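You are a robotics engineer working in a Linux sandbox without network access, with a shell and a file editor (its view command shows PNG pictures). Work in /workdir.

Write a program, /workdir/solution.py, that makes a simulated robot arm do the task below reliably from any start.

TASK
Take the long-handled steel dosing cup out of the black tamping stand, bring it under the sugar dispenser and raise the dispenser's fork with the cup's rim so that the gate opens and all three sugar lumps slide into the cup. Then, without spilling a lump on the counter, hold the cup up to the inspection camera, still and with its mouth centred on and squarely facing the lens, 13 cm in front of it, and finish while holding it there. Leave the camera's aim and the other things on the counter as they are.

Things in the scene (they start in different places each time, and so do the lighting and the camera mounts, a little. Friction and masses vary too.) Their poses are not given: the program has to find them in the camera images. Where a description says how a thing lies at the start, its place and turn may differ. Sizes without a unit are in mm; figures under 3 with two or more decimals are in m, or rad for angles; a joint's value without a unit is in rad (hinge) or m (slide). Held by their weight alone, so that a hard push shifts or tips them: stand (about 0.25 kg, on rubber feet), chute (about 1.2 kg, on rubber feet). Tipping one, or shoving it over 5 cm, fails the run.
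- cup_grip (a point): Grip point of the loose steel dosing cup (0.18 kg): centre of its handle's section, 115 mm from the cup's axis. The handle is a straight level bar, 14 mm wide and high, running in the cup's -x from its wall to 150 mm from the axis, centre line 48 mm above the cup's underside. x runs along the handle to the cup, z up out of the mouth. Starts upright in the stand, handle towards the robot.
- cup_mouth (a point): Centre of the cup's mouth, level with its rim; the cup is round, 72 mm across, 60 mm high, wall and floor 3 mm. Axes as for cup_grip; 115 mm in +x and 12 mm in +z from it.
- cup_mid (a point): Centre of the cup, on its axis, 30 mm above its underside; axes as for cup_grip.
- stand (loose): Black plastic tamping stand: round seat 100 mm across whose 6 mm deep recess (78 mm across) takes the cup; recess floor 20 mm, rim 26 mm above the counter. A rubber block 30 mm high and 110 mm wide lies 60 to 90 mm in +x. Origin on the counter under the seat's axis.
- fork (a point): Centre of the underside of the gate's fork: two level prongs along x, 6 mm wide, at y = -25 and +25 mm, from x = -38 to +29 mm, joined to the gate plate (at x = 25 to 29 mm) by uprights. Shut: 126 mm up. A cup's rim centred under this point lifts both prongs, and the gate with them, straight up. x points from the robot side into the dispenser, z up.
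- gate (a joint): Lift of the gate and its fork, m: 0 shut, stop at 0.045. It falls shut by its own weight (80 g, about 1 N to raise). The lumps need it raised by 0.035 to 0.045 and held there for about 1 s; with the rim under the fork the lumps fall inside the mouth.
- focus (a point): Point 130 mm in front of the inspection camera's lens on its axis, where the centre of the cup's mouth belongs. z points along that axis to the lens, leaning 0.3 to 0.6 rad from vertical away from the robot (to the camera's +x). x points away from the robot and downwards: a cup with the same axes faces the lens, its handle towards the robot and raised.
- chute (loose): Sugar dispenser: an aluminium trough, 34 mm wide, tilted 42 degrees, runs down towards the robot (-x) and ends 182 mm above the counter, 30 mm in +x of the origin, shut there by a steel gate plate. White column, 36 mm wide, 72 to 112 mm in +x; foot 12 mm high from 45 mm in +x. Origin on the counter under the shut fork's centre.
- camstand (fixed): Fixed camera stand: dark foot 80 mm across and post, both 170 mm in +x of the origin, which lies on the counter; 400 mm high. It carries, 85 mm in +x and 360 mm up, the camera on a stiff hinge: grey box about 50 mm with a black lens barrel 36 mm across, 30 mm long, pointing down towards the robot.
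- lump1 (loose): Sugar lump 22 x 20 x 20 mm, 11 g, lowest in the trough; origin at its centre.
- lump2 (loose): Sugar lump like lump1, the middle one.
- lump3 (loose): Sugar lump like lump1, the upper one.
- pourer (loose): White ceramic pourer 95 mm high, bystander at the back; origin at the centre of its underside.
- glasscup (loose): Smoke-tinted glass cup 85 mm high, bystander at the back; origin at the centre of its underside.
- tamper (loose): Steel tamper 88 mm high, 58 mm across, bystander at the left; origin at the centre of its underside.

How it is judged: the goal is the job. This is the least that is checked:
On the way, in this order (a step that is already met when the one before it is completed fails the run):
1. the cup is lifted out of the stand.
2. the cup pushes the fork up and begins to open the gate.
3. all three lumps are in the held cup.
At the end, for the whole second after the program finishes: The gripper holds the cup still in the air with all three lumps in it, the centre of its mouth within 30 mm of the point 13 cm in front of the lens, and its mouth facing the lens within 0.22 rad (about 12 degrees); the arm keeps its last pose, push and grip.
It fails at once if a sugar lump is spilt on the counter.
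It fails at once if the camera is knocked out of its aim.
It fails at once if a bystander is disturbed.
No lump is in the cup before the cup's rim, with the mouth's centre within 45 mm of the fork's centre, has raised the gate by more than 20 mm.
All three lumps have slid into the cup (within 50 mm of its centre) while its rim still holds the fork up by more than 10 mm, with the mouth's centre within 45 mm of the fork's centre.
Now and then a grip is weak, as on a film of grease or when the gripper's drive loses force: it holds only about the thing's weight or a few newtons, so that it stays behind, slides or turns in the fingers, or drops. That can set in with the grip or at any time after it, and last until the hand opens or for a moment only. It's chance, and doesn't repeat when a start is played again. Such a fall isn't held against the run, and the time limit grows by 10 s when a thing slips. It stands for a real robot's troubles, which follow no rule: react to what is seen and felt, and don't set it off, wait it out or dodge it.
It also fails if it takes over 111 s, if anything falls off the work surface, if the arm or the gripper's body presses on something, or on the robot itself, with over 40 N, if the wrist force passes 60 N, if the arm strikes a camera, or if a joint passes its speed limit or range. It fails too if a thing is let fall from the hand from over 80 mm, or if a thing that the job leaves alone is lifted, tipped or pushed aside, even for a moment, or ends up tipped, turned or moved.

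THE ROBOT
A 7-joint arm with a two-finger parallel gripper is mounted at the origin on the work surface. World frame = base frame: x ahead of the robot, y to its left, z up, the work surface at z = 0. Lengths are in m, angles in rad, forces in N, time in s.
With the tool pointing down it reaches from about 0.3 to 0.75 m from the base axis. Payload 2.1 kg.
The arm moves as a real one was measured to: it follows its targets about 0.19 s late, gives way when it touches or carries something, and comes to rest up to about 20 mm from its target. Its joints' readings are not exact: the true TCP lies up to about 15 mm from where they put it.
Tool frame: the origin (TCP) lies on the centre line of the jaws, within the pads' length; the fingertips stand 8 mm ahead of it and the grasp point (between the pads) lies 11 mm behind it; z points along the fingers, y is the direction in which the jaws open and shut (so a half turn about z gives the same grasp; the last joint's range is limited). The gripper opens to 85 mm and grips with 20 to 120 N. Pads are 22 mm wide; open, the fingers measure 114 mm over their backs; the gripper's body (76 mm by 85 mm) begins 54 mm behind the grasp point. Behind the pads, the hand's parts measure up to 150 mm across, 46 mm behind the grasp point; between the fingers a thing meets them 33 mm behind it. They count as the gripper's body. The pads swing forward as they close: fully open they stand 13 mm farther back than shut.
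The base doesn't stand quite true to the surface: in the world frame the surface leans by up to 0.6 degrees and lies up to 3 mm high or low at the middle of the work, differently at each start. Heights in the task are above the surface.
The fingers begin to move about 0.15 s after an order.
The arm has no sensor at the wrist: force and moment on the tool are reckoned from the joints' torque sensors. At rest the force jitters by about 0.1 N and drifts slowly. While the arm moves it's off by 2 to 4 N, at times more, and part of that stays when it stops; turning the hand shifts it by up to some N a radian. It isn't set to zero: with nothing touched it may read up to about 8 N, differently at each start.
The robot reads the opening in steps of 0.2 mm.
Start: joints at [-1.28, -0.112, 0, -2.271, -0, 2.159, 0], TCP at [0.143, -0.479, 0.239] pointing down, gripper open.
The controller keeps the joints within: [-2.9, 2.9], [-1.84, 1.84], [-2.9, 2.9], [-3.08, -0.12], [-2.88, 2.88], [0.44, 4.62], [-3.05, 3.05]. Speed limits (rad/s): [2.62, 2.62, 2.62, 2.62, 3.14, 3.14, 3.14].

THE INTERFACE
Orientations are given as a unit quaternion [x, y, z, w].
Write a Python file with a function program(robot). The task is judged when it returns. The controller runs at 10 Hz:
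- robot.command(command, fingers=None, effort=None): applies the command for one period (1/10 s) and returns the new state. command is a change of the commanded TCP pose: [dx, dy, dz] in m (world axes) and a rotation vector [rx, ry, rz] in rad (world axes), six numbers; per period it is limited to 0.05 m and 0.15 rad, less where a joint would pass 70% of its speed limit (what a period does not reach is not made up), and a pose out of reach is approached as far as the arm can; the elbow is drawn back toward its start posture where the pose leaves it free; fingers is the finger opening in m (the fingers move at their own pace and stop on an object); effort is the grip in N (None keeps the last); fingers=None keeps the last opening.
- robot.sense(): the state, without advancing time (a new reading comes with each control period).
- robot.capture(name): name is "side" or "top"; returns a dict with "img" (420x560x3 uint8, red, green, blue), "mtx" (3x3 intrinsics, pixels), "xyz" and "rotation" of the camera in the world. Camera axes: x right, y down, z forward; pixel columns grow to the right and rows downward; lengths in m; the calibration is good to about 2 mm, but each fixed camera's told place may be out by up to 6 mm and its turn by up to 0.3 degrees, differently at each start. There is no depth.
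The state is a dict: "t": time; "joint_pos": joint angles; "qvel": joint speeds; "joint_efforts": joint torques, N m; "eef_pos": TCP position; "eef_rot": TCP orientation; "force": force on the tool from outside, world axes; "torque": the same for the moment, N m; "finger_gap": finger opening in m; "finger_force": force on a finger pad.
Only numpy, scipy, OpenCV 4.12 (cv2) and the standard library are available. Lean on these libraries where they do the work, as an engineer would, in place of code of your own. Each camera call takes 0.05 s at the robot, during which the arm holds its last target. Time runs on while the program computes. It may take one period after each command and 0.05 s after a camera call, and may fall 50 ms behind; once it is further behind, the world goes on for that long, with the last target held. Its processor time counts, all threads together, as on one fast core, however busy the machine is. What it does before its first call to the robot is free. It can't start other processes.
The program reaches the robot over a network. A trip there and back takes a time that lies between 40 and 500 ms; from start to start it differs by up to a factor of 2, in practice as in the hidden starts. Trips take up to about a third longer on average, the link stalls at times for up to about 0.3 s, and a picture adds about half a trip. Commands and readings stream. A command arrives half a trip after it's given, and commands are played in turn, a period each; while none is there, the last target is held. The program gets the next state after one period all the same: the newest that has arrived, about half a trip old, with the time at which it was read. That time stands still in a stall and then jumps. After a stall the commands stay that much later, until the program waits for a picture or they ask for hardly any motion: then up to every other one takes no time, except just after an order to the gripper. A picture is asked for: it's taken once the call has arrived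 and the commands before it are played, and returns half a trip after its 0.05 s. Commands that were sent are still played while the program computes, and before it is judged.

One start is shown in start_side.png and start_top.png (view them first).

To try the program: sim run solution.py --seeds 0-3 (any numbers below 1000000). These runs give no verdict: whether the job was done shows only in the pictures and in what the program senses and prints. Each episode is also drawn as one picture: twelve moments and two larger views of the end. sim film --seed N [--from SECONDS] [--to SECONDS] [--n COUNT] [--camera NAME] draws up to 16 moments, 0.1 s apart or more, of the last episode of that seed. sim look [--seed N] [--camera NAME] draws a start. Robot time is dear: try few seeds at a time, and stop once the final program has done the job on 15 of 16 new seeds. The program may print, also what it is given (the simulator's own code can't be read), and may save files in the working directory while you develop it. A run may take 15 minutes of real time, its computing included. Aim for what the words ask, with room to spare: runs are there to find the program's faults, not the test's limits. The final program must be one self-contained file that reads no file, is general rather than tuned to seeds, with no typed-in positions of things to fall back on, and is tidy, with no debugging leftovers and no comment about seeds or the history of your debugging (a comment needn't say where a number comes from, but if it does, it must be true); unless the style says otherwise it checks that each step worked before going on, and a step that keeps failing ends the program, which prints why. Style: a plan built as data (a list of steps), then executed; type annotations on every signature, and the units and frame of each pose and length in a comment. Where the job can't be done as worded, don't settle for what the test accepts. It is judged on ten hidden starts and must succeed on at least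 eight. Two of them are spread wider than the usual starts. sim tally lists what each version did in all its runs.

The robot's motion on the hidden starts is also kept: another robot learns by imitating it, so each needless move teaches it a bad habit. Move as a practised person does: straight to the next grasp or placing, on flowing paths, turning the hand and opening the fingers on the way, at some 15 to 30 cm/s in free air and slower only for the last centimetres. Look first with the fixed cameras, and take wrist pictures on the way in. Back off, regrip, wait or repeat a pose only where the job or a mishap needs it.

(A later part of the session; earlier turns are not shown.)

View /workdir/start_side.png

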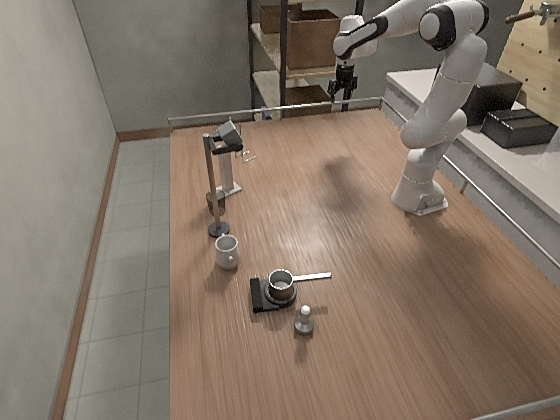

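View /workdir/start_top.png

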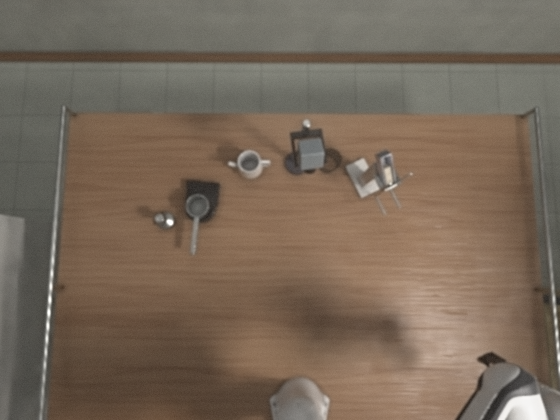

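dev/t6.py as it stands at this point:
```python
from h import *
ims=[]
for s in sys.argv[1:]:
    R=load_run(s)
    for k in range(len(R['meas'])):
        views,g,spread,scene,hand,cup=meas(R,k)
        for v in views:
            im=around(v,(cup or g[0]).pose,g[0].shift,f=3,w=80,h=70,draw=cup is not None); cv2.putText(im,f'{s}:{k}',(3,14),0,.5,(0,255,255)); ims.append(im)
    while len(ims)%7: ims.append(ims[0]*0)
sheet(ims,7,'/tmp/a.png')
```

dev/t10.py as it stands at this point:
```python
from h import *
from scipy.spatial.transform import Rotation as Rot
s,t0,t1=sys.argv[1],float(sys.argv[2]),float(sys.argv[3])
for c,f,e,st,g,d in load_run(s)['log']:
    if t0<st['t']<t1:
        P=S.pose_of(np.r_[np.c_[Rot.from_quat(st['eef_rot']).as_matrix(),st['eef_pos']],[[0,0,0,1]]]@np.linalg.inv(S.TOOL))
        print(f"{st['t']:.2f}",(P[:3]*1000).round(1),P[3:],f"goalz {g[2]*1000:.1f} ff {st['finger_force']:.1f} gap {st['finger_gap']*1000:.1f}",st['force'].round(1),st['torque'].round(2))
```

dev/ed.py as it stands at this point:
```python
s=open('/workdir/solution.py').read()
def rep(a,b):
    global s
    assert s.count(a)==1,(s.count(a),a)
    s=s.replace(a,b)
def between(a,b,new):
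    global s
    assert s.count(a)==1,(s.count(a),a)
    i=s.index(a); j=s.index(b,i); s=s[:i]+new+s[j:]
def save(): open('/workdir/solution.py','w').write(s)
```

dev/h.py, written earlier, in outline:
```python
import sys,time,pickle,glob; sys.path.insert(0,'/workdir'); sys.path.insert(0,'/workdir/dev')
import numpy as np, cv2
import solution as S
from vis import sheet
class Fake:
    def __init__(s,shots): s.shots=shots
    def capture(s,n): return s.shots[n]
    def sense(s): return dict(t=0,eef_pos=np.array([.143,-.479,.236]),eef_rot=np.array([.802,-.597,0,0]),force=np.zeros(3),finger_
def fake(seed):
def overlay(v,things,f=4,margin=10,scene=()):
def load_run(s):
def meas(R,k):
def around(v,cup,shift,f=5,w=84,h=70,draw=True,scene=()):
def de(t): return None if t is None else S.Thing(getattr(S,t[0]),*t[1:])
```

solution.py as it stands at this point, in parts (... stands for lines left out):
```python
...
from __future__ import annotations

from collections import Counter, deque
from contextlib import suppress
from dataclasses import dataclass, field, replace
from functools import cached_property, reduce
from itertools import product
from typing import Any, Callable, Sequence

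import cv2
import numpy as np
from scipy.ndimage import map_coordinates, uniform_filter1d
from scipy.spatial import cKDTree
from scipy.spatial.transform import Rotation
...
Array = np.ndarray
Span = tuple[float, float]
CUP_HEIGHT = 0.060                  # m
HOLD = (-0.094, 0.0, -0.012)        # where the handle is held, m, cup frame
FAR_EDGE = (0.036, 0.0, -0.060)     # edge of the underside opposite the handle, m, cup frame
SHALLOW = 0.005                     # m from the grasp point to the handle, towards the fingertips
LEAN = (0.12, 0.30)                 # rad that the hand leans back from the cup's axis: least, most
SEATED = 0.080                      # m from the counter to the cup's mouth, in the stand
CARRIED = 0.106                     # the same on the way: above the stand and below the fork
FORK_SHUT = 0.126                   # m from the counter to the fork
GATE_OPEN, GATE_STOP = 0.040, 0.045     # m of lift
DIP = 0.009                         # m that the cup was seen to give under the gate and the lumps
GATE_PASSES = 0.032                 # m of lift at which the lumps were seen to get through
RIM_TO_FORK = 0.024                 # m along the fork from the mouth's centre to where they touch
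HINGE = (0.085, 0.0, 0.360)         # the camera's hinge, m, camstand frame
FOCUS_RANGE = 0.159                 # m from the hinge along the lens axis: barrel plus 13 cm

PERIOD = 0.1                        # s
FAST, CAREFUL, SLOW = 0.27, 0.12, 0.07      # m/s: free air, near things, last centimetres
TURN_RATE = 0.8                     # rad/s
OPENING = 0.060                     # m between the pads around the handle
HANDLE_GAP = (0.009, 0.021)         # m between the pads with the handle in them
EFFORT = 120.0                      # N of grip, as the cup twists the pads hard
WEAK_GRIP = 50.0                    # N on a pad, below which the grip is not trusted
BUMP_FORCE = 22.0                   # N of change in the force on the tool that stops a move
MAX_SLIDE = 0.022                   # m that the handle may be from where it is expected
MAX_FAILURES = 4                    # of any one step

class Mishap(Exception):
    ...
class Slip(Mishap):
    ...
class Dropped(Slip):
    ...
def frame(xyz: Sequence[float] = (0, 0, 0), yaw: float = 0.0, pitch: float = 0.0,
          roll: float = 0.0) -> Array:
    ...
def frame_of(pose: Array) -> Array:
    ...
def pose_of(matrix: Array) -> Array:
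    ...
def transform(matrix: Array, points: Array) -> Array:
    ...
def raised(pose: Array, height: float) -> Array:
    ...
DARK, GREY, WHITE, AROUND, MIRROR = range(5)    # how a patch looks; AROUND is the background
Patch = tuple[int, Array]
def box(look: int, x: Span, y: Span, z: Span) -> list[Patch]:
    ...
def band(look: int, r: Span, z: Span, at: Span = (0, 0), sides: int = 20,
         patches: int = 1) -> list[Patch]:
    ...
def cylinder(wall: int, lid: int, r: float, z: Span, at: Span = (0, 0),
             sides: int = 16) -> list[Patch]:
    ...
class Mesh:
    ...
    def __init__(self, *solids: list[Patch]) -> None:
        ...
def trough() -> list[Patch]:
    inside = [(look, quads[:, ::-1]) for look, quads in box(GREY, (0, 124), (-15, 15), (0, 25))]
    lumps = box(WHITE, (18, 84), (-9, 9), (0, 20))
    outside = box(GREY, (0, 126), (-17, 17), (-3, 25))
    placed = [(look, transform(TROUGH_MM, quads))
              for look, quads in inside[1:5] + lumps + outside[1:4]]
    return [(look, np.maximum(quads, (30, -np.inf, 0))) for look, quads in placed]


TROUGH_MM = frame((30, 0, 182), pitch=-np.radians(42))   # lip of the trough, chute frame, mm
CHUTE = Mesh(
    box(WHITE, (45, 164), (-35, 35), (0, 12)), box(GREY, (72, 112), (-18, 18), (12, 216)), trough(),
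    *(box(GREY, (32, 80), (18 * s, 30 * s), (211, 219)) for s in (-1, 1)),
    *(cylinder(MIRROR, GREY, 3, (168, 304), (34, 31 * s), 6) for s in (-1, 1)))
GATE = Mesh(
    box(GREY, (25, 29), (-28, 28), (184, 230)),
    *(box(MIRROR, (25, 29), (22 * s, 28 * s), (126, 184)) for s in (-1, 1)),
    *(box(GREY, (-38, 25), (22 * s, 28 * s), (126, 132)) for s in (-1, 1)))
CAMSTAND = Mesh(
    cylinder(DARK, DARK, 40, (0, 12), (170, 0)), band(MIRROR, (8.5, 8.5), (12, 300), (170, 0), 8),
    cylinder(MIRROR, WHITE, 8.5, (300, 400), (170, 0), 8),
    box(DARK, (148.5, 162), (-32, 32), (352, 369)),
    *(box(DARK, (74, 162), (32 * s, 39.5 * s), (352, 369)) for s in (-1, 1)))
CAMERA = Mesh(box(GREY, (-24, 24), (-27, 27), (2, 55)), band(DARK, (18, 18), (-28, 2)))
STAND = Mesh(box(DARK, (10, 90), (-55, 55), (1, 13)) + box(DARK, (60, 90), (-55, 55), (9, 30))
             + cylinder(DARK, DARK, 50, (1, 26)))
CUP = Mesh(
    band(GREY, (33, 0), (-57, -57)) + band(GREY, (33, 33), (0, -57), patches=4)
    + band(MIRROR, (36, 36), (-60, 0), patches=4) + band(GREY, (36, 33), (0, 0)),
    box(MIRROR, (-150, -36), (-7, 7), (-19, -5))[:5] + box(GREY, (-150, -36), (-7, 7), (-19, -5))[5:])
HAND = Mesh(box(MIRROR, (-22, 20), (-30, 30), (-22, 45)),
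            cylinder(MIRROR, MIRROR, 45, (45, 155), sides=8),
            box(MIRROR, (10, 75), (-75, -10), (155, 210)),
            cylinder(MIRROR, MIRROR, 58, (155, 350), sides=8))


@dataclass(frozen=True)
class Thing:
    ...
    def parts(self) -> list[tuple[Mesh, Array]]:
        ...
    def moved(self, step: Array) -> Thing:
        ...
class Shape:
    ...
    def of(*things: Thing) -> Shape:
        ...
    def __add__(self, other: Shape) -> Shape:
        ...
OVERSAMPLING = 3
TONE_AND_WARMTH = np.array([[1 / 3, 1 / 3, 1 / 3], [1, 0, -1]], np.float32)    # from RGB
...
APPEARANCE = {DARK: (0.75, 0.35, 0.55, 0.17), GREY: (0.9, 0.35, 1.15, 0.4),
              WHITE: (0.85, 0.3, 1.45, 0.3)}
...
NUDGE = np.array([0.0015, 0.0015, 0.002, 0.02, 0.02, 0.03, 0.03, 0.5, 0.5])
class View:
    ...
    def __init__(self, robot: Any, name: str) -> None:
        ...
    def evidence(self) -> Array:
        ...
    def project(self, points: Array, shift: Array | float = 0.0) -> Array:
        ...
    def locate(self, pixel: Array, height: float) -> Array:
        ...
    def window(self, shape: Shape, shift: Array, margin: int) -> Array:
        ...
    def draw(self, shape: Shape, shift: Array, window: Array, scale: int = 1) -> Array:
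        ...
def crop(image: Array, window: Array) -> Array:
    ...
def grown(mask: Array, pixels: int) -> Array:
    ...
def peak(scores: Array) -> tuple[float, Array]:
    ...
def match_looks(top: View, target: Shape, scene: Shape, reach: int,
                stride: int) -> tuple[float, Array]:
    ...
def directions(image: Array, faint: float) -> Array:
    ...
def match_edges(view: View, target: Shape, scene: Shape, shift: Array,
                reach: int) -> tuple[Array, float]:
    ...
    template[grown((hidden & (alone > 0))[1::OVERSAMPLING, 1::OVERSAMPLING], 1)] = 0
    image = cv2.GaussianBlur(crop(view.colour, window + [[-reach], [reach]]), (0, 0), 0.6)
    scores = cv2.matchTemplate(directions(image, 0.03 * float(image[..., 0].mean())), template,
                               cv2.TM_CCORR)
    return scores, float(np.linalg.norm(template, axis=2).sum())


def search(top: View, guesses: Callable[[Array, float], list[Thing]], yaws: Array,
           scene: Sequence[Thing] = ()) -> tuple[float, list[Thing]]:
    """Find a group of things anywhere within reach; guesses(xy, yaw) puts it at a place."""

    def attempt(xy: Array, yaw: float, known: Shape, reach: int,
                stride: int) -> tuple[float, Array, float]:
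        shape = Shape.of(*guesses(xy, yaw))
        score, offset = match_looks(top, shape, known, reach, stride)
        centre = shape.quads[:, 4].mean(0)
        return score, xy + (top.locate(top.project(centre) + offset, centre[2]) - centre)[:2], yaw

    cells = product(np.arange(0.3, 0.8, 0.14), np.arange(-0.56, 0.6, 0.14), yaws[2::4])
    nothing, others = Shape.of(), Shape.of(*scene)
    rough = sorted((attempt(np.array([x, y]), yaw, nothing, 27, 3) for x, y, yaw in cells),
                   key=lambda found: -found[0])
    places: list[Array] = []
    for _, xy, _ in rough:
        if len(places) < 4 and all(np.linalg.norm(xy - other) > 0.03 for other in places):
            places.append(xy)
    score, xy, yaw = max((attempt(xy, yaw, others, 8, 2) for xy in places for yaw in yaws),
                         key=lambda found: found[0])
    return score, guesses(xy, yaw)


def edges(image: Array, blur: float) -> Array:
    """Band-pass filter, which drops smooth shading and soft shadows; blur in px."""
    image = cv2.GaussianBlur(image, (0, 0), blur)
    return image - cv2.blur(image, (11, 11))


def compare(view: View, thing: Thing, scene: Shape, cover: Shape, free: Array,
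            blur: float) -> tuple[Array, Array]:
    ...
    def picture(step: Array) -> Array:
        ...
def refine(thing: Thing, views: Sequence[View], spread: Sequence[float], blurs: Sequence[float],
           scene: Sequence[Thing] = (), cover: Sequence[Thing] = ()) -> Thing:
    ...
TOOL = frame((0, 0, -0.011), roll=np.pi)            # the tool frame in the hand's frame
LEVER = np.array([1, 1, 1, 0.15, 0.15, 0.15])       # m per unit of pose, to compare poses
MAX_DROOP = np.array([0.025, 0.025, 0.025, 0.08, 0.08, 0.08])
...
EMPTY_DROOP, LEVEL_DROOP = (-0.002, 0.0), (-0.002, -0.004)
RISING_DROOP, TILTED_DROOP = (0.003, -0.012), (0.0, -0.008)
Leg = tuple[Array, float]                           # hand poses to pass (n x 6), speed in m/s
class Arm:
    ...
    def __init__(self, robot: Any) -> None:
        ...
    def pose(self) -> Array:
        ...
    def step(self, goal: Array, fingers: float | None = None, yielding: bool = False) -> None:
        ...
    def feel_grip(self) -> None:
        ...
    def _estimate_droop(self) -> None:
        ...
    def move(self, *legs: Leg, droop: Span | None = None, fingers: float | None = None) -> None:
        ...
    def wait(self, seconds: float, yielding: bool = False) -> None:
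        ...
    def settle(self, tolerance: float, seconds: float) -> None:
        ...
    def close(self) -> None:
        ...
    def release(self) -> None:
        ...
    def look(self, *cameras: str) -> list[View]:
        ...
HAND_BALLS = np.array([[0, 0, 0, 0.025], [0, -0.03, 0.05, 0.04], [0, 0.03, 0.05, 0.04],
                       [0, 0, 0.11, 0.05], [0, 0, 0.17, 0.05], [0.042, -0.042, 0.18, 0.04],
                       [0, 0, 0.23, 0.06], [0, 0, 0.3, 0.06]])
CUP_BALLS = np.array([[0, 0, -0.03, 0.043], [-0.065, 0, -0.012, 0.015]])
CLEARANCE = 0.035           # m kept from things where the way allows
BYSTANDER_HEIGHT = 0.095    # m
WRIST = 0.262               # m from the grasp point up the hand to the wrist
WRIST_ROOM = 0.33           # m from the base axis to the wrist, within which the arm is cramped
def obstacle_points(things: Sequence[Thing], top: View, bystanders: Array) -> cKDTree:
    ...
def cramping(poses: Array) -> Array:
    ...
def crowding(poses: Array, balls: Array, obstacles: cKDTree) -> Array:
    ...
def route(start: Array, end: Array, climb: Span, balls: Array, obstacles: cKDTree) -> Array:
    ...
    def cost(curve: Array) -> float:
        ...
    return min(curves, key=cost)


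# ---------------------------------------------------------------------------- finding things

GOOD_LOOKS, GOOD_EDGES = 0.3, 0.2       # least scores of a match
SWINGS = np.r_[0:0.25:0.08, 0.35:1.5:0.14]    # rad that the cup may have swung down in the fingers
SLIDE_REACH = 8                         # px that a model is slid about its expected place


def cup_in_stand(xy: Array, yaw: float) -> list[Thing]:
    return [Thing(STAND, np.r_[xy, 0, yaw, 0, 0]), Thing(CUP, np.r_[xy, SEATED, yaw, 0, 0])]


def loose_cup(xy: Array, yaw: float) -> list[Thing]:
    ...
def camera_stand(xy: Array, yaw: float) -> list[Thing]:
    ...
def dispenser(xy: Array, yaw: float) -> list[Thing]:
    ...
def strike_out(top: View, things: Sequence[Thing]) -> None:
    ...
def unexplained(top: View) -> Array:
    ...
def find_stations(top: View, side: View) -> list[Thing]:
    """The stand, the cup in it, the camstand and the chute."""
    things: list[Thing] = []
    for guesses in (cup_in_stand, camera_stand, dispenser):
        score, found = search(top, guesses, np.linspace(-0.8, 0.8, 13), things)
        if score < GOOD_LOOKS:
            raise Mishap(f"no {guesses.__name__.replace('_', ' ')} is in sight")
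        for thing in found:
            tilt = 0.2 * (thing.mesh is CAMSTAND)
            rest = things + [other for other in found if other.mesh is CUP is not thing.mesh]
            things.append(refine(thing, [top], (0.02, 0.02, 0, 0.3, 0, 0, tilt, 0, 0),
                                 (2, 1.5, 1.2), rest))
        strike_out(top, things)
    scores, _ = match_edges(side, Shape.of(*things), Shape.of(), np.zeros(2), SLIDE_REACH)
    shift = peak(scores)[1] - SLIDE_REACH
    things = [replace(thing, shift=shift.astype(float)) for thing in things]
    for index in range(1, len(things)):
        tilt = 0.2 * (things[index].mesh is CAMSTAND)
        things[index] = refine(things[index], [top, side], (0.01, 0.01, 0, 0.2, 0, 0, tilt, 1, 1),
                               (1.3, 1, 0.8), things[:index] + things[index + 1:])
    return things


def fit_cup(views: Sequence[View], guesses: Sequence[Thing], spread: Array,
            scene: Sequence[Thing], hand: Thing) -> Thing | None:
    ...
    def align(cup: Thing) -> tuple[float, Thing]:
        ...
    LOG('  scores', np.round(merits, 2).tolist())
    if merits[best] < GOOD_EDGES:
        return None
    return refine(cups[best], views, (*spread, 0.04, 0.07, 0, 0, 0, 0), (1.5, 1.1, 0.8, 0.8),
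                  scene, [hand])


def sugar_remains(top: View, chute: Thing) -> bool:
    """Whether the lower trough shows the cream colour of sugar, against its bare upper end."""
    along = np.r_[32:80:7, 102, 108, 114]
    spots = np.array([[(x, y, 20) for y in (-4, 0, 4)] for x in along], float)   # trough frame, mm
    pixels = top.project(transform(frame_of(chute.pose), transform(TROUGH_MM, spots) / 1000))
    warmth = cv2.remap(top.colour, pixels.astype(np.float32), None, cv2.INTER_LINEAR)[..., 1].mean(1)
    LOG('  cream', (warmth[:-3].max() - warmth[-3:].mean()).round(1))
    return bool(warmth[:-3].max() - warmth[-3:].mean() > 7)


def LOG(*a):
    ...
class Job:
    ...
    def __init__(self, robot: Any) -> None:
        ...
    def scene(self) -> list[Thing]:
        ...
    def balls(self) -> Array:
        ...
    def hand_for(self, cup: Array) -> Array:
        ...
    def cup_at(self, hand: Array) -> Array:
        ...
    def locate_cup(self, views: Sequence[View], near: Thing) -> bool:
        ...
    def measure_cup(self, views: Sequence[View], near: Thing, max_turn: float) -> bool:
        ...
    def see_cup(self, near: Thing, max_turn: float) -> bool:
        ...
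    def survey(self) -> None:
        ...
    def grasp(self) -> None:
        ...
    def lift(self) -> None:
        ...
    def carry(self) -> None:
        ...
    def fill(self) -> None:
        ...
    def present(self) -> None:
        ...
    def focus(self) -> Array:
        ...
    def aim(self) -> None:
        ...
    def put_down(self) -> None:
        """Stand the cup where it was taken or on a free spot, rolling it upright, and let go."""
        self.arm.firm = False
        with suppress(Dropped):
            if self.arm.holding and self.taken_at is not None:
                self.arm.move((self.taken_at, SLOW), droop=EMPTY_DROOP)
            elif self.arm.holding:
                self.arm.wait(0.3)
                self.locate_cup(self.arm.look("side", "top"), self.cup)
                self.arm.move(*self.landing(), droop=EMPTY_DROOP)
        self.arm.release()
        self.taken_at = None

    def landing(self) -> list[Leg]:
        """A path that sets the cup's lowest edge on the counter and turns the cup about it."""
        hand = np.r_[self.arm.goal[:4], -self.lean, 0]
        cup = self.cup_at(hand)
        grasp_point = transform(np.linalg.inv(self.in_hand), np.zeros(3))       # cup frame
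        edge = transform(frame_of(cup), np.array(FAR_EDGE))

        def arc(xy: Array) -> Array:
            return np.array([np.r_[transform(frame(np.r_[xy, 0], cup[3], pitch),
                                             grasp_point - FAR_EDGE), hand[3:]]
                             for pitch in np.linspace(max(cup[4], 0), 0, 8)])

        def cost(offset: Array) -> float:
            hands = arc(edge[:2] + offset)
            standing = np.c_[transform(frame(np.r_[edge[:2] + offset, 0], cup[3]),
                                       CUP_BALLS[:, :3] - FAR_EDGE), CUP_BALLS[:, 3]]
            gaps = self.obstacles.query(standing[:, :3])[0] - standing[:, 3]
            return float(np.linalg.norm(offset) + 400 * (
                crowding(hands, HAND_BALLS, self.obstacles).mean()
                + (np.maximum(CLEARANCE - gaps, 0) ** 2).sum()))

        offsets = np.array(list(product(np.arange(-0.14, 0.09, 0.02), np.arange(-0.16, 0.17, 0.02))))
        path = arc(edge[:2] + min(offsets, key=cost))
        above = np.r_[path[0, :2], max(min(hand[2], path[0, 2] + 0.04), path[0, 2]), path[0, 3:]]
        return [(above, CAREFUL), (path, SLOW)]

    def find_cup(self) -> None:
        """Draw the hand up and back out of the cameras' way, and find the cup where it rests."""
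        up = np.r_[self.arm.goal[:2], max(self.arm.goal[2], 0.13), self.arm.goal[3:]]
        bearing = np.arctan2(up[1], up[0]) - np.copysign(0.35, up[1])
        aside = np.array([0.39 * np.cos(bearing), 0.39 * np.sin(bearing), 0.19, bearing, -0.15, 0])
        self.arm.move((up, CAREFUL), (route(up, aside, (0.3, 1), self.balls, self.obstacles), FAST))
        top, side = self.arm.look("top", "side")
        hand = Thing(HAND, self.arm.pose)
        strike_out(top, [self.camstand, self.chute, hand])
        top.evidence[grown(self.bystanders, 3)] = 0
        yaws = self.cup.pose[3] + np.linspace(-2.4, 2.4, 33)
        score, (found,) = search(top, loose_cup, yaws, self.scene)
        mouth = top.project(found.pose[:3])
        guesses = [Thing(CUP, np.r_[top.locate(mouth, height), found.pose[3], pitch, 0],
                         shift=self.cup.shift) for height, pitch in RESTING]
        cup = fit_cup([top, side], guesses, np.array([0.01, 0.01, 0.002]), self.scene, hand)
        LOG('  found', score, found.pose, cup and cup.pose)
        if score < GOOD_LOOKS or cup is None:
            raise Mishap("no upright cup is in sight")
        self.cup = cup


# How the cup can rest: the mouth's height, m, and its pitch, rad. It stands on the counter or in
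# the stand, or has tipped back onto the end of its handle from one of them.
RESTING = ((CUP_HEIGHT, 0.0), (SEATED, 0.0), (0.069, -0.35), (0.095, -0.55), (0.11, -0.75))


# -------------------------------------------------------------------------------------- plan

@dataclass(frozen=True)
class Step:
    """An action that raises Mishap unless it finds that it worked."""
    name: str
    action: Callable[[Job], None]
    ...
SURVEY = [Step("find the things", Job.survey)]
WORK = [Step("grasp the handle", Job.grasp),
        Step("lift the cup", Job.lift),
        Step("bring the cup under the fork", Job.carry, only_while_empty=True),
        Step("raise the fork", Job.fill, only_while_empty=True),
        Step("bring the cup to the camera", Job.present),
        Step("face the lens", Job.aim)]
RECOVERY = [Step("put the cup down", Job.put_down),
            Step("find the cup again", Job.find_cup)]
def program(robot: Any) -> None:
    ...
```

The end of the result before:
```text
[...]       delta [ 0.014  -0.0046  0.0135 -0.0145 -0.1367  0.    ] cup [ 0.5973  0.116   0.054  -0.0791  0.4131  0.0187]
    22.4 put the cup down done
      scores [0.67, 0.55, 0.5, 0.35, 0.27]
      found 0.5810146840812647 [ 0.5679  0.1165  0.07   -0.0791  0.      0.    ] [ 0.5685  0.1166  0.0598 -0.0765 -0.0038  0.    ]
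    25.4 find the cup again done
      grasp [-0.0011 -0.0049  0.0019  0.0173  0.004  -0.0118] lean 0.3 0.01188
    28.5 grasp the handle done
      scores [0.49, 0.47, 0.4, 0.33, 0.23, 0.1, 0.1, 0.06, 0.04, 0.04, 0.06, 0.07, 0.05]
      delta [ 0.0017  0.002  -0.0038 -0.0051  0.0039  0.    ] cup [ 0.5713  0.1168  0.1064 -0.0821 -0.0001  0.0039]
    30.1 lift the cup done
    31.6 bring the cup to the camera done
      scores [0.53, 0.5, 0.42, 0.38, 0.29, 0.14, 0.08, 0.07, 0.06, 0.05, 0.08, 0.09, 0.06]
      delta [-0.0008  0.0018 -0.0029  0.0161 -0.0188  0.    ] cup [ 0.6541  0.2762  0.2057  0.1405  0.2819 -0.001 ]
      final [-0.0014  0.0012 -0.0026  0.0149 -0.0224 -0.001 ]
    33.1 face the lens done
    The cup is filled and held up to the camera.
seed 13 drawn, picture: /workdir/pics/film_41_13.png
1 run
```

```bash
cd /workdir; sim film --seed 12 --from 8 --to 15.5 --n 12; sim film --seed 13 --from 14.4 --to 22.6 --n 12; python3 dev/t6.py 12 13; python3 dev/t10.py 13 16 22.4 | cut -c1-120 | awk 'NR%2'; python3 dev/t10.py 12 8 12.6 | cut -c1-120 | awk 'NR%2'; sim tally | tail -3; ls pics | grep part
```

View /tmp/a.png

View /workdir/pics/film_40_12.png

```text
picture: /workdir/pics/part_2_12.png
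picture: /workdir/pics/part_3_13.png
16.62 [525.  114.9 142.4] [-0.119 -0.283  0.006] goalz 140.0 ff 117.1 gap 12.3 [-1.   5.8 -0.7] [ 0.39  0.96 -0.81]
16.82 [525.  114.9 142.4] [-0.119 -0.283  0.006] goalz 138.2 ff 117.1 gap 12.3 [-0.8  6.1 -0.6] [ 0.42  0.94 -0.83]
17.02 [524.6 115.  141.3] [-0.119 -0.281  0.006] goalz 130.7 ff 117.1 gap 12.3 [ 0.2  5.4 -0.7] [ 0.35  0.81 -0.74]
17.23 [522.  114.5 134.1] [-0.113 -0.269  0.   ] goalz 118.8 ff 117.1 gap 12.3 [-1.6  6.7 -0.7] [ 0.44  0.94 -0.89]
17.43 [522.8 112.8 127.3] [-0.097 -0.273 -0.009] goalz 108.1 ff 117.1 gap 12.3 [-0.2  6.2  0.6] [ 0.42  1.04 -0.88]
17.62 [526.4 113.3 121.6] [-0.095 -0.292 -0.008] goalz 98.3 ff 117.8 gap 12.3 [-2.4  5.1  5.8] [ 0.27  0.59 -0.77]
17.82 [526.4 114.4 119.5] [-0.095 -0.309 -0.008] goalz 87.9 ff 118.5 gap 12.3 [-5.   4.4 11.4] [-0.16  0.24 -0.92]
18.02 [524.1 115.4 116.9] [-0.098 -0.33  -0.004] goalz 76.6 ff 119.0 gap 12.3 [-4.8  3.8 15.8] [-0.51 -0.36 -1.1 ]
18.23 [520.8 116.4 114.1] [-0.106 -0.35   0.001] goalz 64.7 ff 119.3 gap 12.3 [-4.8  2.8 19.9] [-0.98 -1.21 -1.29]
18.43 [518.2 116.6 112. ] [-0.111 -0.365  0.007] goalz 55.4 ff 118.9 gap 12.3 [-1.   3.1 19.4] [-1.01 -2.41 -1.36]
18.62 [513.2 117.5 107.3] [-0.113 -0.369  0.011] goalz 51.7 ff 118.5 gap 12.3 [-2.4  4.4 21.1] [-0.6  -1.79 -1.34]
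18.82 [501.4 120.7  92. ] [-0.111 -0.346  0.01 ] goalz 80.3 ff 117.9 gap 12.3 [-4.4  5.  20. ] [-0.38 -1.11 -1.24]
20.25 [497.2 123.2  83. ] [-0.125 -0.329  0.018] goalz 80.3 ff 117.4 gap 12.1 [-2.4  5.1  9.1] [-0.06 -0.43 -0.98]
20.45 [497.2 123.2  83. ] [-0.125 -0.329  0.018] goalz 84.0 ff 117.4 gap 12.1 [-2.4  5.1  9.1] [-0.06 -0.42 -1.  ]
20.65 [497.8 122.7  83.7] [-0.123 -0.331  0.017] goalz 91.7 ff 117.2 gap 12.1 [-2.1  6.1  6.5] [ 0.47  0.02 -0.6 ]
20.85 [498.9 121.2  84.7] [-0.118 -0.333  0.014] goalz 91.3 ff 117.4 gap 12.1 [-1.6  6.4  3.2] [ 0.55  0.48 -0.63]
21.05 [500.5 120.3  86.3] [-0.117 -0.324  0.017] goalz 81.1 ff 117.0 gap 12.1 [-1.   4.7  1.6] [ 0.31  0.51 -0.66]
21.25 [498.5 120.6  86.2] [-0.116 -0.318  0.015] goalz 69.2 ff 117.0 gap 12.1 [-0.2  5.9  4.1] [ 0.39  0.11 -0.72]
21.45 [495.3 120.3  84.7] [-0.101 -0.318  0.005] goalz 57.1 ff 117.3 gap 12.1 [1.5 6.5 7.5] [ 0.34 -0.78 -0.84]
21.65 [490.5 120.5  82.2] [-0.096 -0.331 -0.   ] goalz 48.8 ff 117.2 gap 12.1 [2.  5.8 8.4] [ 0.28 -1.32 -0.75]
21.85 [485.1 121.2  79.3] [-0.097 -0.344  0.   ] goalz 46.4 ff 117.2 gap 12.1 [ 2.4  5.5 11.2] [ 0.12 -1.91 -0.83]
22.05 [484.2 121.8  78.2] [-0.103 -0.348  0.003] goalz 46.4 ff 117.5 gap 12.1 [ 2.5  5.  13.1] [-0.07 -2.2  -0.9 ]
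22.25 [484.1 121.8  78.1] [-0.104 -0.348  0.003] goalz 46.4 ff 117.5 gap 12.1 [ 3.   5.7 13.6] [ 0.17 -2.2  -0.74]
8.03 [ 447.3 -157.3  111.5] [-0.154 -0.295  0.002] goalz 104.8 ff 116.8 gap 12.1 [ 1.8  3.1 -1.6] [-0.84  1.15 -0.25]
8.23 [ 452.9 -134.2  109. ] [-0.133 -0.286  0.006] goalz 103.4 ff 116.7 gap 12.1 [ 1.6  3.9 -2.4] [-1.28  1.07 -0.2 ]
8.43 [463.4 -86.8 107.7] [-0.091 -0.279  0.007] goalz 102.8 ff 116.7 gap 12.1 [ 1.9  2.9 -2.3] [-0.88  1.06 -0.21]
8.63 [472.4 -33.6 106.8] [-0.042 -0.282  0.003] goalz 102.7 ff 6.3 gap 13.9 [ 3.9  4.5 -1.3] [-0.42  1.21 -0.34]
8.83 [475.8   0.5 106.4] [-0.01  -0.288 -0.001] goalz 102.7 ff 4.9 gap 13.9 [ 1.8  3.9 -1.6] [-0.81  0.91 -0.26]
10.47 [479.   11.1 106.1] [ 0.001 -0.29  -0.001] goalz 102.7 ff 5.0 gap 13.9 [ 2.6  2.9 -0.1] [-0.49  1.17 -0.46]
10.68 [479.   11.1 106.1] [ 0.001 -0.29  -0.001] goalz 103.1 ff 5.0 gap 13.9 [2.7 2.9 0. ] [-0.5   1.19 -0.49]
10.88 [479.   11.  106.1] [ 0.002 -0.29  -0.002] goalz 100.9 ff 5.0 gap 13.9 [2.4 2.5 0.2] [-0.4   1.17 -0.46]
11.07 [479.6  10.7 105.1] [ 0.004 -0.292 -0.003] goalz 92.8 ff 5.1 gap 13.9 [ 2.1  3.5 -0.3] [-0.87  0.99 -0.43]
11.28 [479.4  10.7 104.2] [ 0.004 -0.292 -0.003] goalz 81.5 ff 5.1 gap 13.9 [ 1.4  2.6 -0.1] [-0.75  0.86 -0.33]
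11.47 [475.9  10.9  99.4] [ 0.005 -0.293 -0.004] goalz 69.6 ff 5.0 gap 13.9 [2.4 3.5 1. ] [-0.59  0.9  -0.4 ]
11.68 [467.9  11.2  88.5] [ 0.006 -0.294 -0.006] goalz 60.1 ff 4.8 gap 13.9 [ 3.5  4.3 -0.5] [-0.83  1.04 -0.5 ]
11.88 [460.   10.8  76. ] [ 0.007 -0.294 -0.008] goalz 56.1 ff 4.8 gap 13.9 [ 2.9  3.9 -0.7] [-0.75  0.97 -0.4 ]
12.07 [454.1  10.2  64.8] [ 0.002 -0.297 -0.008] goalz 55.8 ff 4.7 gap 13.9 [ 2.9  3.4 -2. ] [-0.89  1.05 -0.45]
12.28 [451.2  11.   57.7] [-0.    -0.295 -0.008] goalz 55.8 ff 4.6 gap 13.9 [ 2.2  3.4 -1. ] [-0.93  0.91 -0.43]
12.47 [450.7  11.3  56.3] [ 0.001 -0.294 -0.008] goalz 55.8 ff 0.0 gap 23.6 [ 2.3  3.5 -1.1] [-0.93  0.96 -0.39]
version 10, dev/wrapped_12.py: 1 runs, on seeds 12; peak wrist force 3 N, highest fall 0 mm, largest shift of a thing to be left alone 1 mm
version 11, dev/wrapped_13.py: 1 runs, on seeds 13; peak wrist force 20 N, highest fall 49 mm, largest shift of a thing to be left alone 6 mm
The program as it stands hasn't run.
part_0_4.png
part_1_7.png
part_2_12.png
part_3_13.png
```

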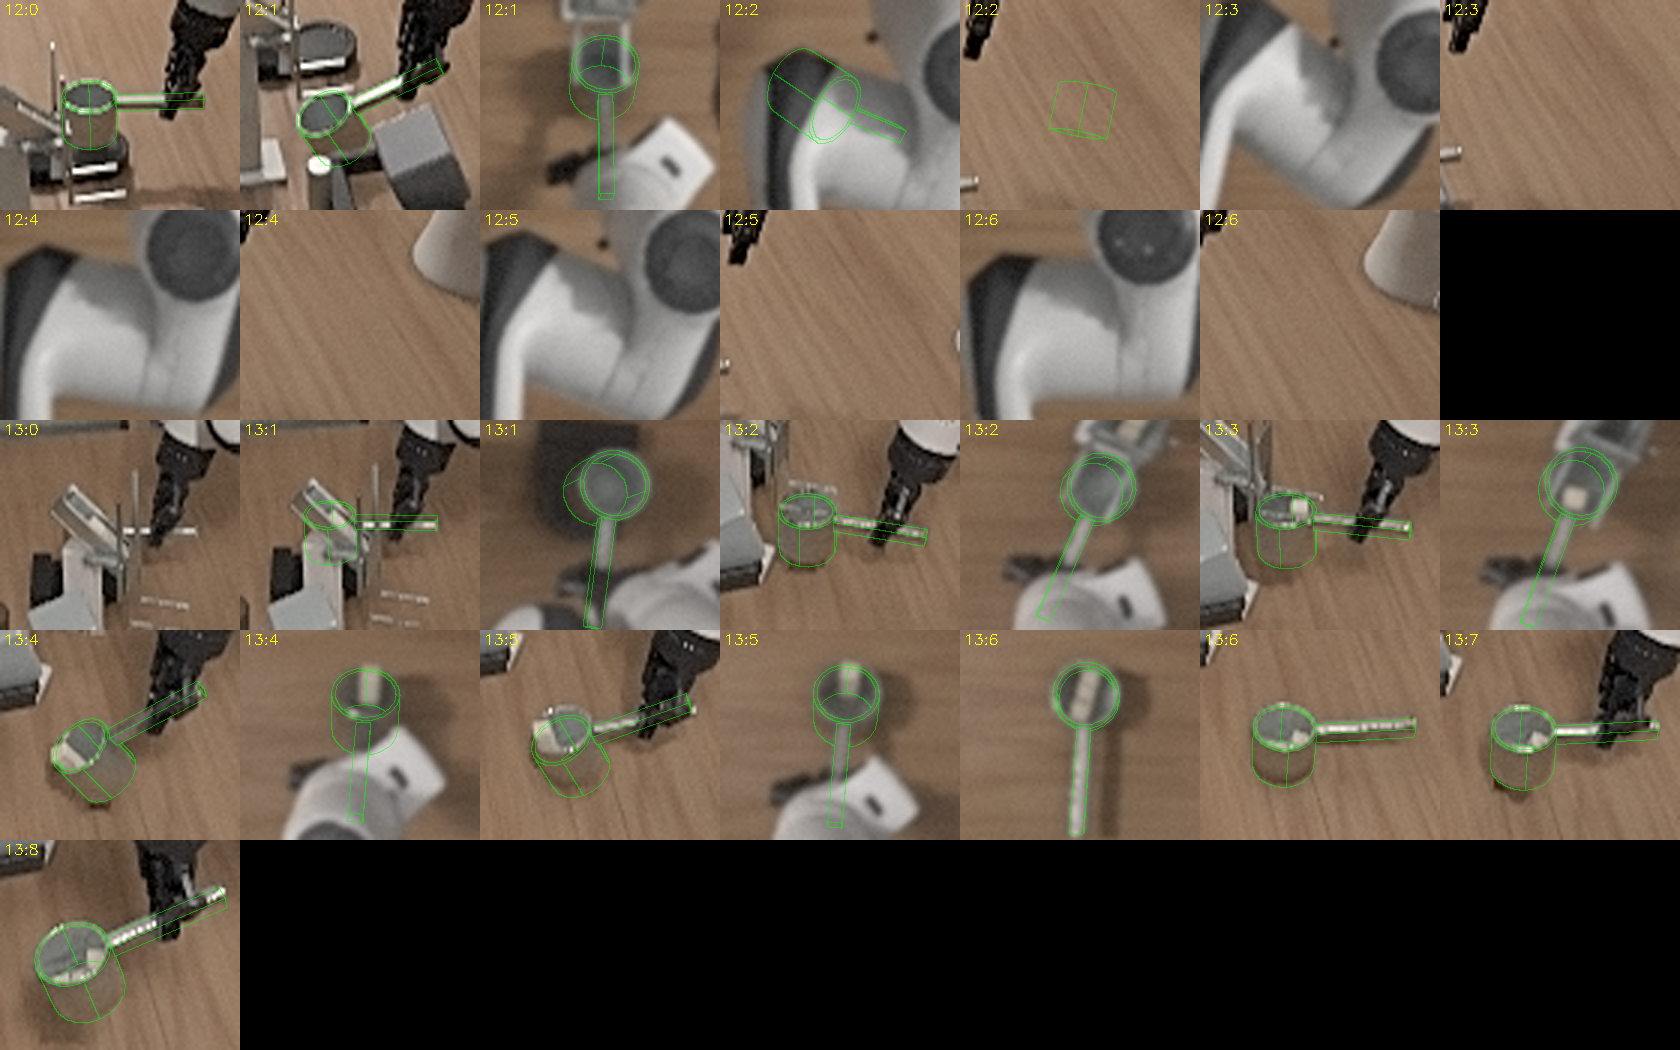

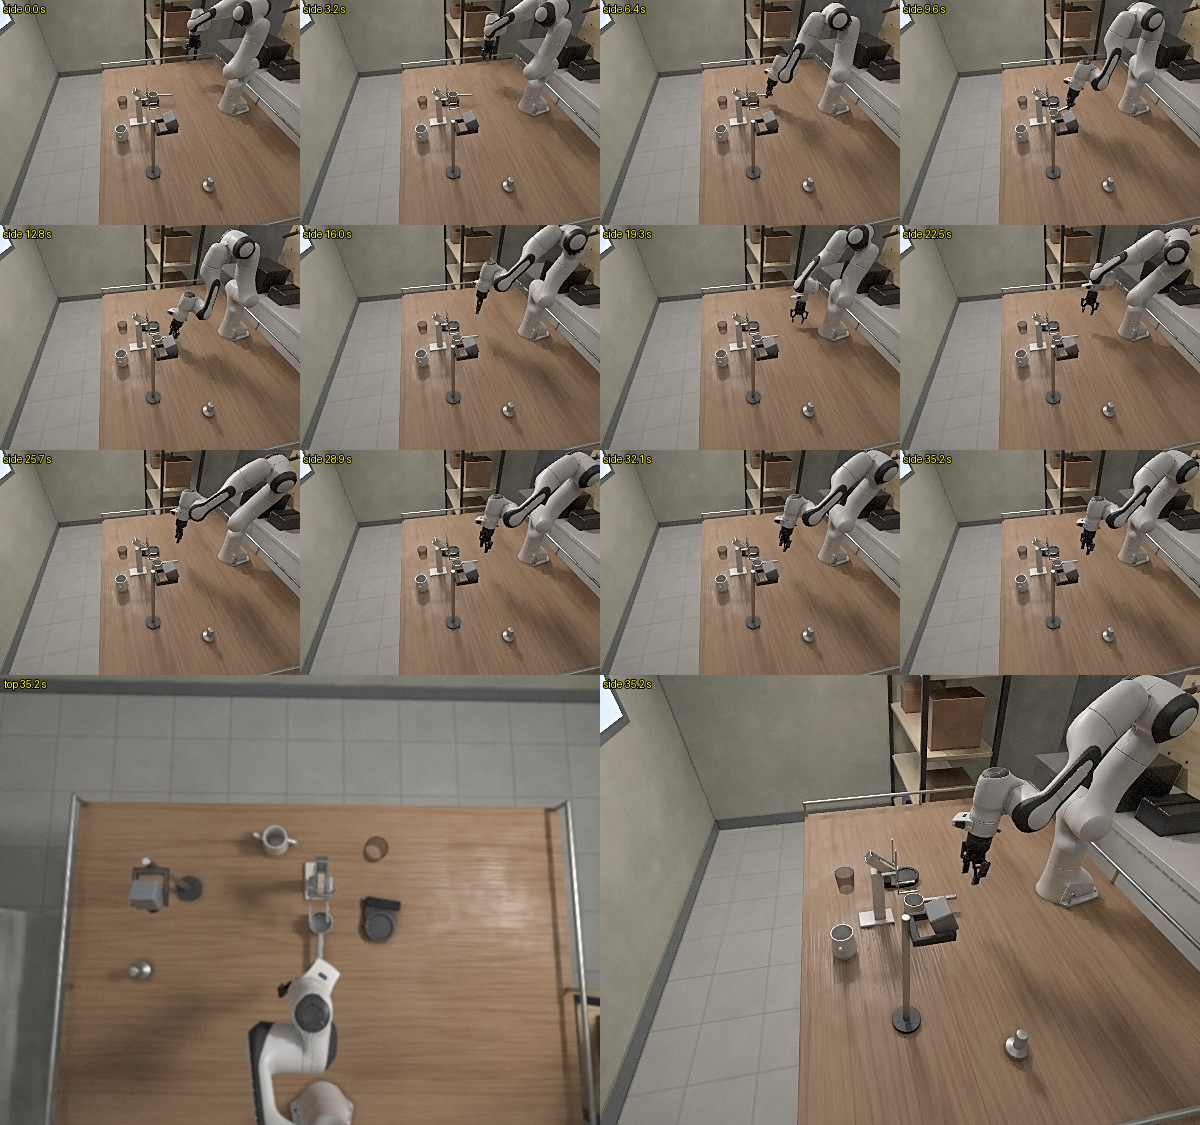

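```bash
cd /workdir; python3 - <<'E'
import sys; sys.path.insert(0,'dev')
from ed import *
rep("HANDLE_GAP = (","LOOSE = 0.0137                      # m between the pads that lets the handle turn in them\nHANDLE_GAP = (")
between("def search(","def edges(",'''def search(top: View, guesses: Callable[[Array, float], list[Thing]], yaws: Array,
           scene: Sequence[Thing]) -> list[tuple[float, list[Thing]]]:
    """Scored places of a group of things within reach, best first; guesses(xy, yaw) places it."""

    def attempt(xy: Array, yaw: float, known: Shape, reach: int,
                stride: int) -> tuple[float, Array, float]:
        shape = Shape.of(*guesses(xy, yaw))
        score, offset = match_looks(top, shape, known, reach, stride)
        centre = shape.quads[:, 4].mean(0)
        return score, xy + (top.locate(top.project(centre) + offset, centre[2]) - centre)[:2], yaw

    nothing, others, by_score = Shape.of(), Shape.of(*scene), itemgetter(0)
    cells = product(np.arange(0.35, 0.8, 0.14), np.arange(-0.56, 0.6, 0.14), yaws[2::4])
    rough = [attempt(np.array([x, y]), yaw, nothing, 27, 3) for x, y, yaw in cells]
    places: list[Array] = []
    for _, xy, _ in sorted(rough, key=by_score, reverse=True):
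        if len(places) < 4 and all(np.linalg.norm(xy - other) > 0.03 for other in places):
            places.append(xy)
    fine = [max((attempt(xy, yaw, others, 8, 2) for yaw in yaws), key=by_score) for xy in places]
    return [(score, guesses(xy, yaw)) for score, xy, yaw in sorted(fine, key=by_score, reverse=True)]


''')
rep("from typing","from operator import itemgetter\nfrom typing")
rep("np.linspace(-0.8, 0.8, 13), things)","np.linspace(-0.8, 0.8, 13), things)[0]")
between("        with suppress(Dropped):","        self.arm.release()",'''        with suppress(Dropped):
            if self.arm.holding and self.taken_at is not None:
                self.arm.move((self.taken_at, SLOW), droop=EMPTY_DROOP, fingers=LOOSE)
            elif self.arm.holding:
                self.arm.wait(0.3)
                self.locate_cup(self.arm.look("side", "top"), self.cup)
                arc = self.landing()
                height = np.clip(self.arm.goal[2] - arc[0, 2], 0, 0.04)
                self.arm.move((raised(arc[0], height), CAREFUL), (arc[0], SLOW), droop=LEVEL_DROOP)
                self.arm.move((arc, SLOW), droop=EMPTY_DROOP, fingers=LOOSE)
''')
rep("def landing(self) -> list[Leg]:","def landing(self) -> Array:")
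rep('"""A path that sets the cup\'s lowest edge on the counter and turns the cup about it."""','"""Hand poses that roll the cup upright about its lowest edge, on a free spot nearby."""')
between("        path = arc(edge[:2] + min(","    def find_cup(","        return arc(edge[:2] + min(offsets, key=cost))\n\n")
between("        strike_out(top, [self.camstand, self.chute, hand])","# How the cup can rest",'''        self.cup = find_loose_cup(top, side, self.cup, self.scene, hand, self.bystanders)


''')
between("# How the cup can rest","# -------------------------------------------------------------------------------------- plan","")
rep("SLIDE_REACH = 8 ","""# How the cup can rest: the mouth's height, m, and its pitch, rad. It stands on the counter or in
# the stand, or has tipped back onto the end of its handle from one of them.
RESTING = ((CUP_HEIGHT, 0.0), (SEATED, 0.0), (0.069, -0.35), (0.095, -0.55), (0.116, -0.75))
SLIDE_REACH = 8 """)
rep("def sugar_remains(",'''def find_loose_cup(top: View, side: View, last_seen: Thing, scene: Sequence[Thing], hand: Thing,
                   bystanders: Array) -> Thing:
    """The cup, wherever it has come to rest with its mouth up."""
    _, camstand, _ = scene
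    strike_out(top, [camstand, Thing(ARM, np.r_[0, 0, 0, np.arctan2(*hand.pose[1::-1]), 0, 0])])
    top.evidence[grown(bystanders, 3)] = 0
    yaws = last_seen.pose[3] + np.linspace(-2.4, 2.4, 33)
    guesses = []
    for score, (found,) in search(top, loose_cup, yaws, [*scene, hand]):
        LOG('  found', round(score, 2), found.pose)
        if score > GOOD_LOOKS / 2:
            mouth, yaw = top.project(found.pose[:3]), found.pose[3]
            guesses += [Thing(CUP, np.r_[top.locate(mouth, height), yaw, pitch, 0],
                              shift=last_seen.shift) for height, pitch in RESTING]
    cup = guesses and fit_cup([top, side], guesses, np.array([0.01, 0.01, 0.002]), scene, hand)
    if not cup:
        raise Mishap("no upright cup is in sight")
    LOG('  refound', cup.pose)
    return cup


def sugar_remains(''')
rep("HAND = Mesh(","ARM = Mesh(box(MIRROR, (-100, 370), (-160, 160), (0, 600)))     # drawn back, x towards the hand\nHAND = Mesh(")
save()
E
OMP_NUM_THREADS=1 python3 - <<'E'
import sys; sys.path.insert(0,'dev')
from h import *
for s in (6,9,12,13):
    R=load_run(s); j=S.Job(Fake({n:c for n,c,_,_ in R['shots'][:2]})); j.survey()
    for k in range(len(R['meas'])):
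        views,g,sp,scene,hand,cup=meas(R,k)
        if len(g)==5:
            print(s,k); t=time.process_time()
            try: S.find_loose_cup(*views,j.cup,j.scene,hand,j.bystanders)
            except S.Mishap as e: print(e)
            print(time.process_time()-t)
E
```

```text
  cream 26.7
cup [ 0.563 -0.258 -0.175] cam [0.588 0.073 0.141] 0.518 chute [ 0.602  0.27  -0.051]
6 1
  found 0.44 [ 0.714  0.259  0.07  -0.025  0.     0.   ]
  found 0.23 [0.749 0.286 0.07  0.275 0.    0.   ]
  found 0.15 [ 0.705  0.258  0.07  -0.475  0.     0.   ]
  found -0.03 [ 0.318 -0.283  0.07   0.725  0.     0.   ]
  scores [0.15, 0.15, 0.15, 0.12, 0.13, 0.06, 0.08, 0.05, 0.04, 0.02]
no upright cup is in sight
0.5828151739999998
  cream 17.6
cup [ 0.511 -0.246  0.221] cam [ 0.581  0.345 -0.187] 0.443 chute [0.645 0.049 0.255]
9 0
  found 0.33 [ 0.302 -0.312  0.07   1.121  0.     0.   ]
  found 0.27 [0.768 0.075 0.07  0.071 0.    0.   ]
  found 0.23 [ 0.723  0.037  0.07  -2.029  0.     0.   ]
  found 0.0 [ 0.311 -0.345  0.07  -0.979  0.     0.   ]
  scores [0.04, 0.01, 0.05, 0.06, 0.04, 0.16, 0.15, 0.07, 0.05, 0.12, 0.13, 0.14, 0.07, 0.04, 0.07]
no upright cup is in sight
0.6944756869999997
9 5
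  found 0.26 [0.765 0.086 0.07  0.521 0.    0.   ]
  found 0.23 [ 0.723  0.037  0.07  -2.029  0.     0.   ]
  found 0.16 [ 0.43  -0.074  0.07   0.221  0.     0.   ]
  found 0.05 [ 0.388 -0.116  0.07  -1.579  0.     0.   ]
  scores [0.14, 0.07, 0.16, 0.12, 0.08, 0.13, 0.14, 0.08, 0.04, 0.07, 0.06, 0.06, 0.07, 0.08, 0.11]
no upright cup is in sight
0.6897773739999993
  cream 15.5
cup [ 0.539 -0.177 -0.166] cam [0.487 0.427 0.012] 0.34 chute [0.582 0.022 0.002]
12 2
  found 0.58 [ 0.549  0.013  0.07  -0.016  0.     0.   ]
  found 0.31 [ 0.698 -0.01   0.07  -0.016  0.     0.   ]
  found 0.0 [ 0.337 -0.192  0.07  -1.516  0.     0.   ]
  found -0.0 [ 0.366 -0.215  0.07   0.734  0.     0.   ]
  scores [0.63, 0.52, 0.5, 0.41, 0.38, -0.04, 0.07, -0.01, 0.01, 0.01]
  refound [ 0.548  0.012  0.059 -0.017  0.007  0.   ]
0.7540073300000003
12 3
  found 0.54 [ 0.549  0.01   0.07  -0.016  0.     0.   ]
  found 0.38 [0.714 0.01  0.07  0.134 0.    0.   ]
  found 0.31 [ 0.698 -0.01   0.07  -0.016  0.     0.   ]
  found -0.0 [ 0.398 -0.173  0.07   0.584  0.     0.   ]
  scores [0.62, 0.52, 0.52, 0.41, 0.37, 0.07, 0.07, 0.11, 0.04, 0.08, -0.05, 0.07, -0.01, 0.01, 0.01]
  refound [ 0.548  0.012  0.059 -0.017  0.007  0.   ]
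0.6977343080000002
12 4
  found 0.56 [ 0.549  0.013  0.07  -0.016  0.     0.   ]
  found 0.38 [0.714 0.01  0.07  0.134 0.    0.   ]
  found 0.31 [ 0.698 -0.01   0.07  -0.016  0.     0.   ]
  found 0.05 [0.425 0.036 0.07  1.184 0.    0.   ]
  scores [0.6, 0.48, 0.46, 0.38, 0.38, 0.06, 0.07, 0.11, 0.04, 0.08, -0.04, 0.07, -0.01, 0.01, 0.01]
  refound [ 0.548  0.011  0.059 -0.028  0.014  0.   ]
0.6583276420000006
12 5
  found 0.55 [ 0.549  0.01   0.07  -0.016  0.     0.   ]
  found 0.38 [0.714 0.01  0.07  0.134 0.    0.   ]
  found 0.31 [ 0.698 -0.01   0.07  -0.016  0.     0.   ]
  found -0.0 [ 0.382 -0.167  0.07   0.734  0.     0.   ]
  scores [0.62, 0.53, 0.52, 0.41, 0.37, 0.07, 0.07, 0.11, 0.03, 0.08, -0.04, 0.06, -0.01, 0.02, 0.01]
  refound [ 0.548  0.012  0.059 -0.015  0.005  0.   ]
0.7141241350000005
12 6
  found 0.57 [ 0.549  0.013  0.07  -0.016  0.     0.   ]
  found 0.35 [0.681 0.014 0.07  0.134 0.    0.   ]
  found 0.31 [ 0.698 -0.01   0.07  -0.016  0.     0.   ]
  found 0.06 [0.429 0.036 0.07  1.184 0.    0.   ]
  scores [0.6, 0.49, 0.46, 0.38, 0.39, 0.03, 0.13, 0.05, 0.11, 0.12, -0.04, 0.07, -0.01, 0.01, 0.01]
  refound [ 0.548  0.012  0.059 -0.017  0.005  0.   ]
0.7640732739999994
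  cream 17.5
cup [ 0.621 -0.321 -0.121] cam [0.618 0.27  0.125] 0.304 chute [ 0.577 -0.074 -0.454]
13 6
  found 0.31 [ 0.705 -0.141  0.07  -0.721  0.     0.   ]
  found 0.28 [ 0.375 -0.069  0.07  -0.421  0.     0.   ]
  found 0.2 [ 0.667 -0.148  0.07  -0.421  0.     0.   ]
  found 0.11 [ 0.382 -0.147  0.07  -1.621  0.     0.   ]
  scores [0.07, 0.1, 0.1, 0.14, 0.09, -0.0, 0.01, 0.05, 0.05, 0.08, 0.02, 0.03, 0.09, 0.1, 0.13]
no upright cup is in sight
0.6346268940000002
```

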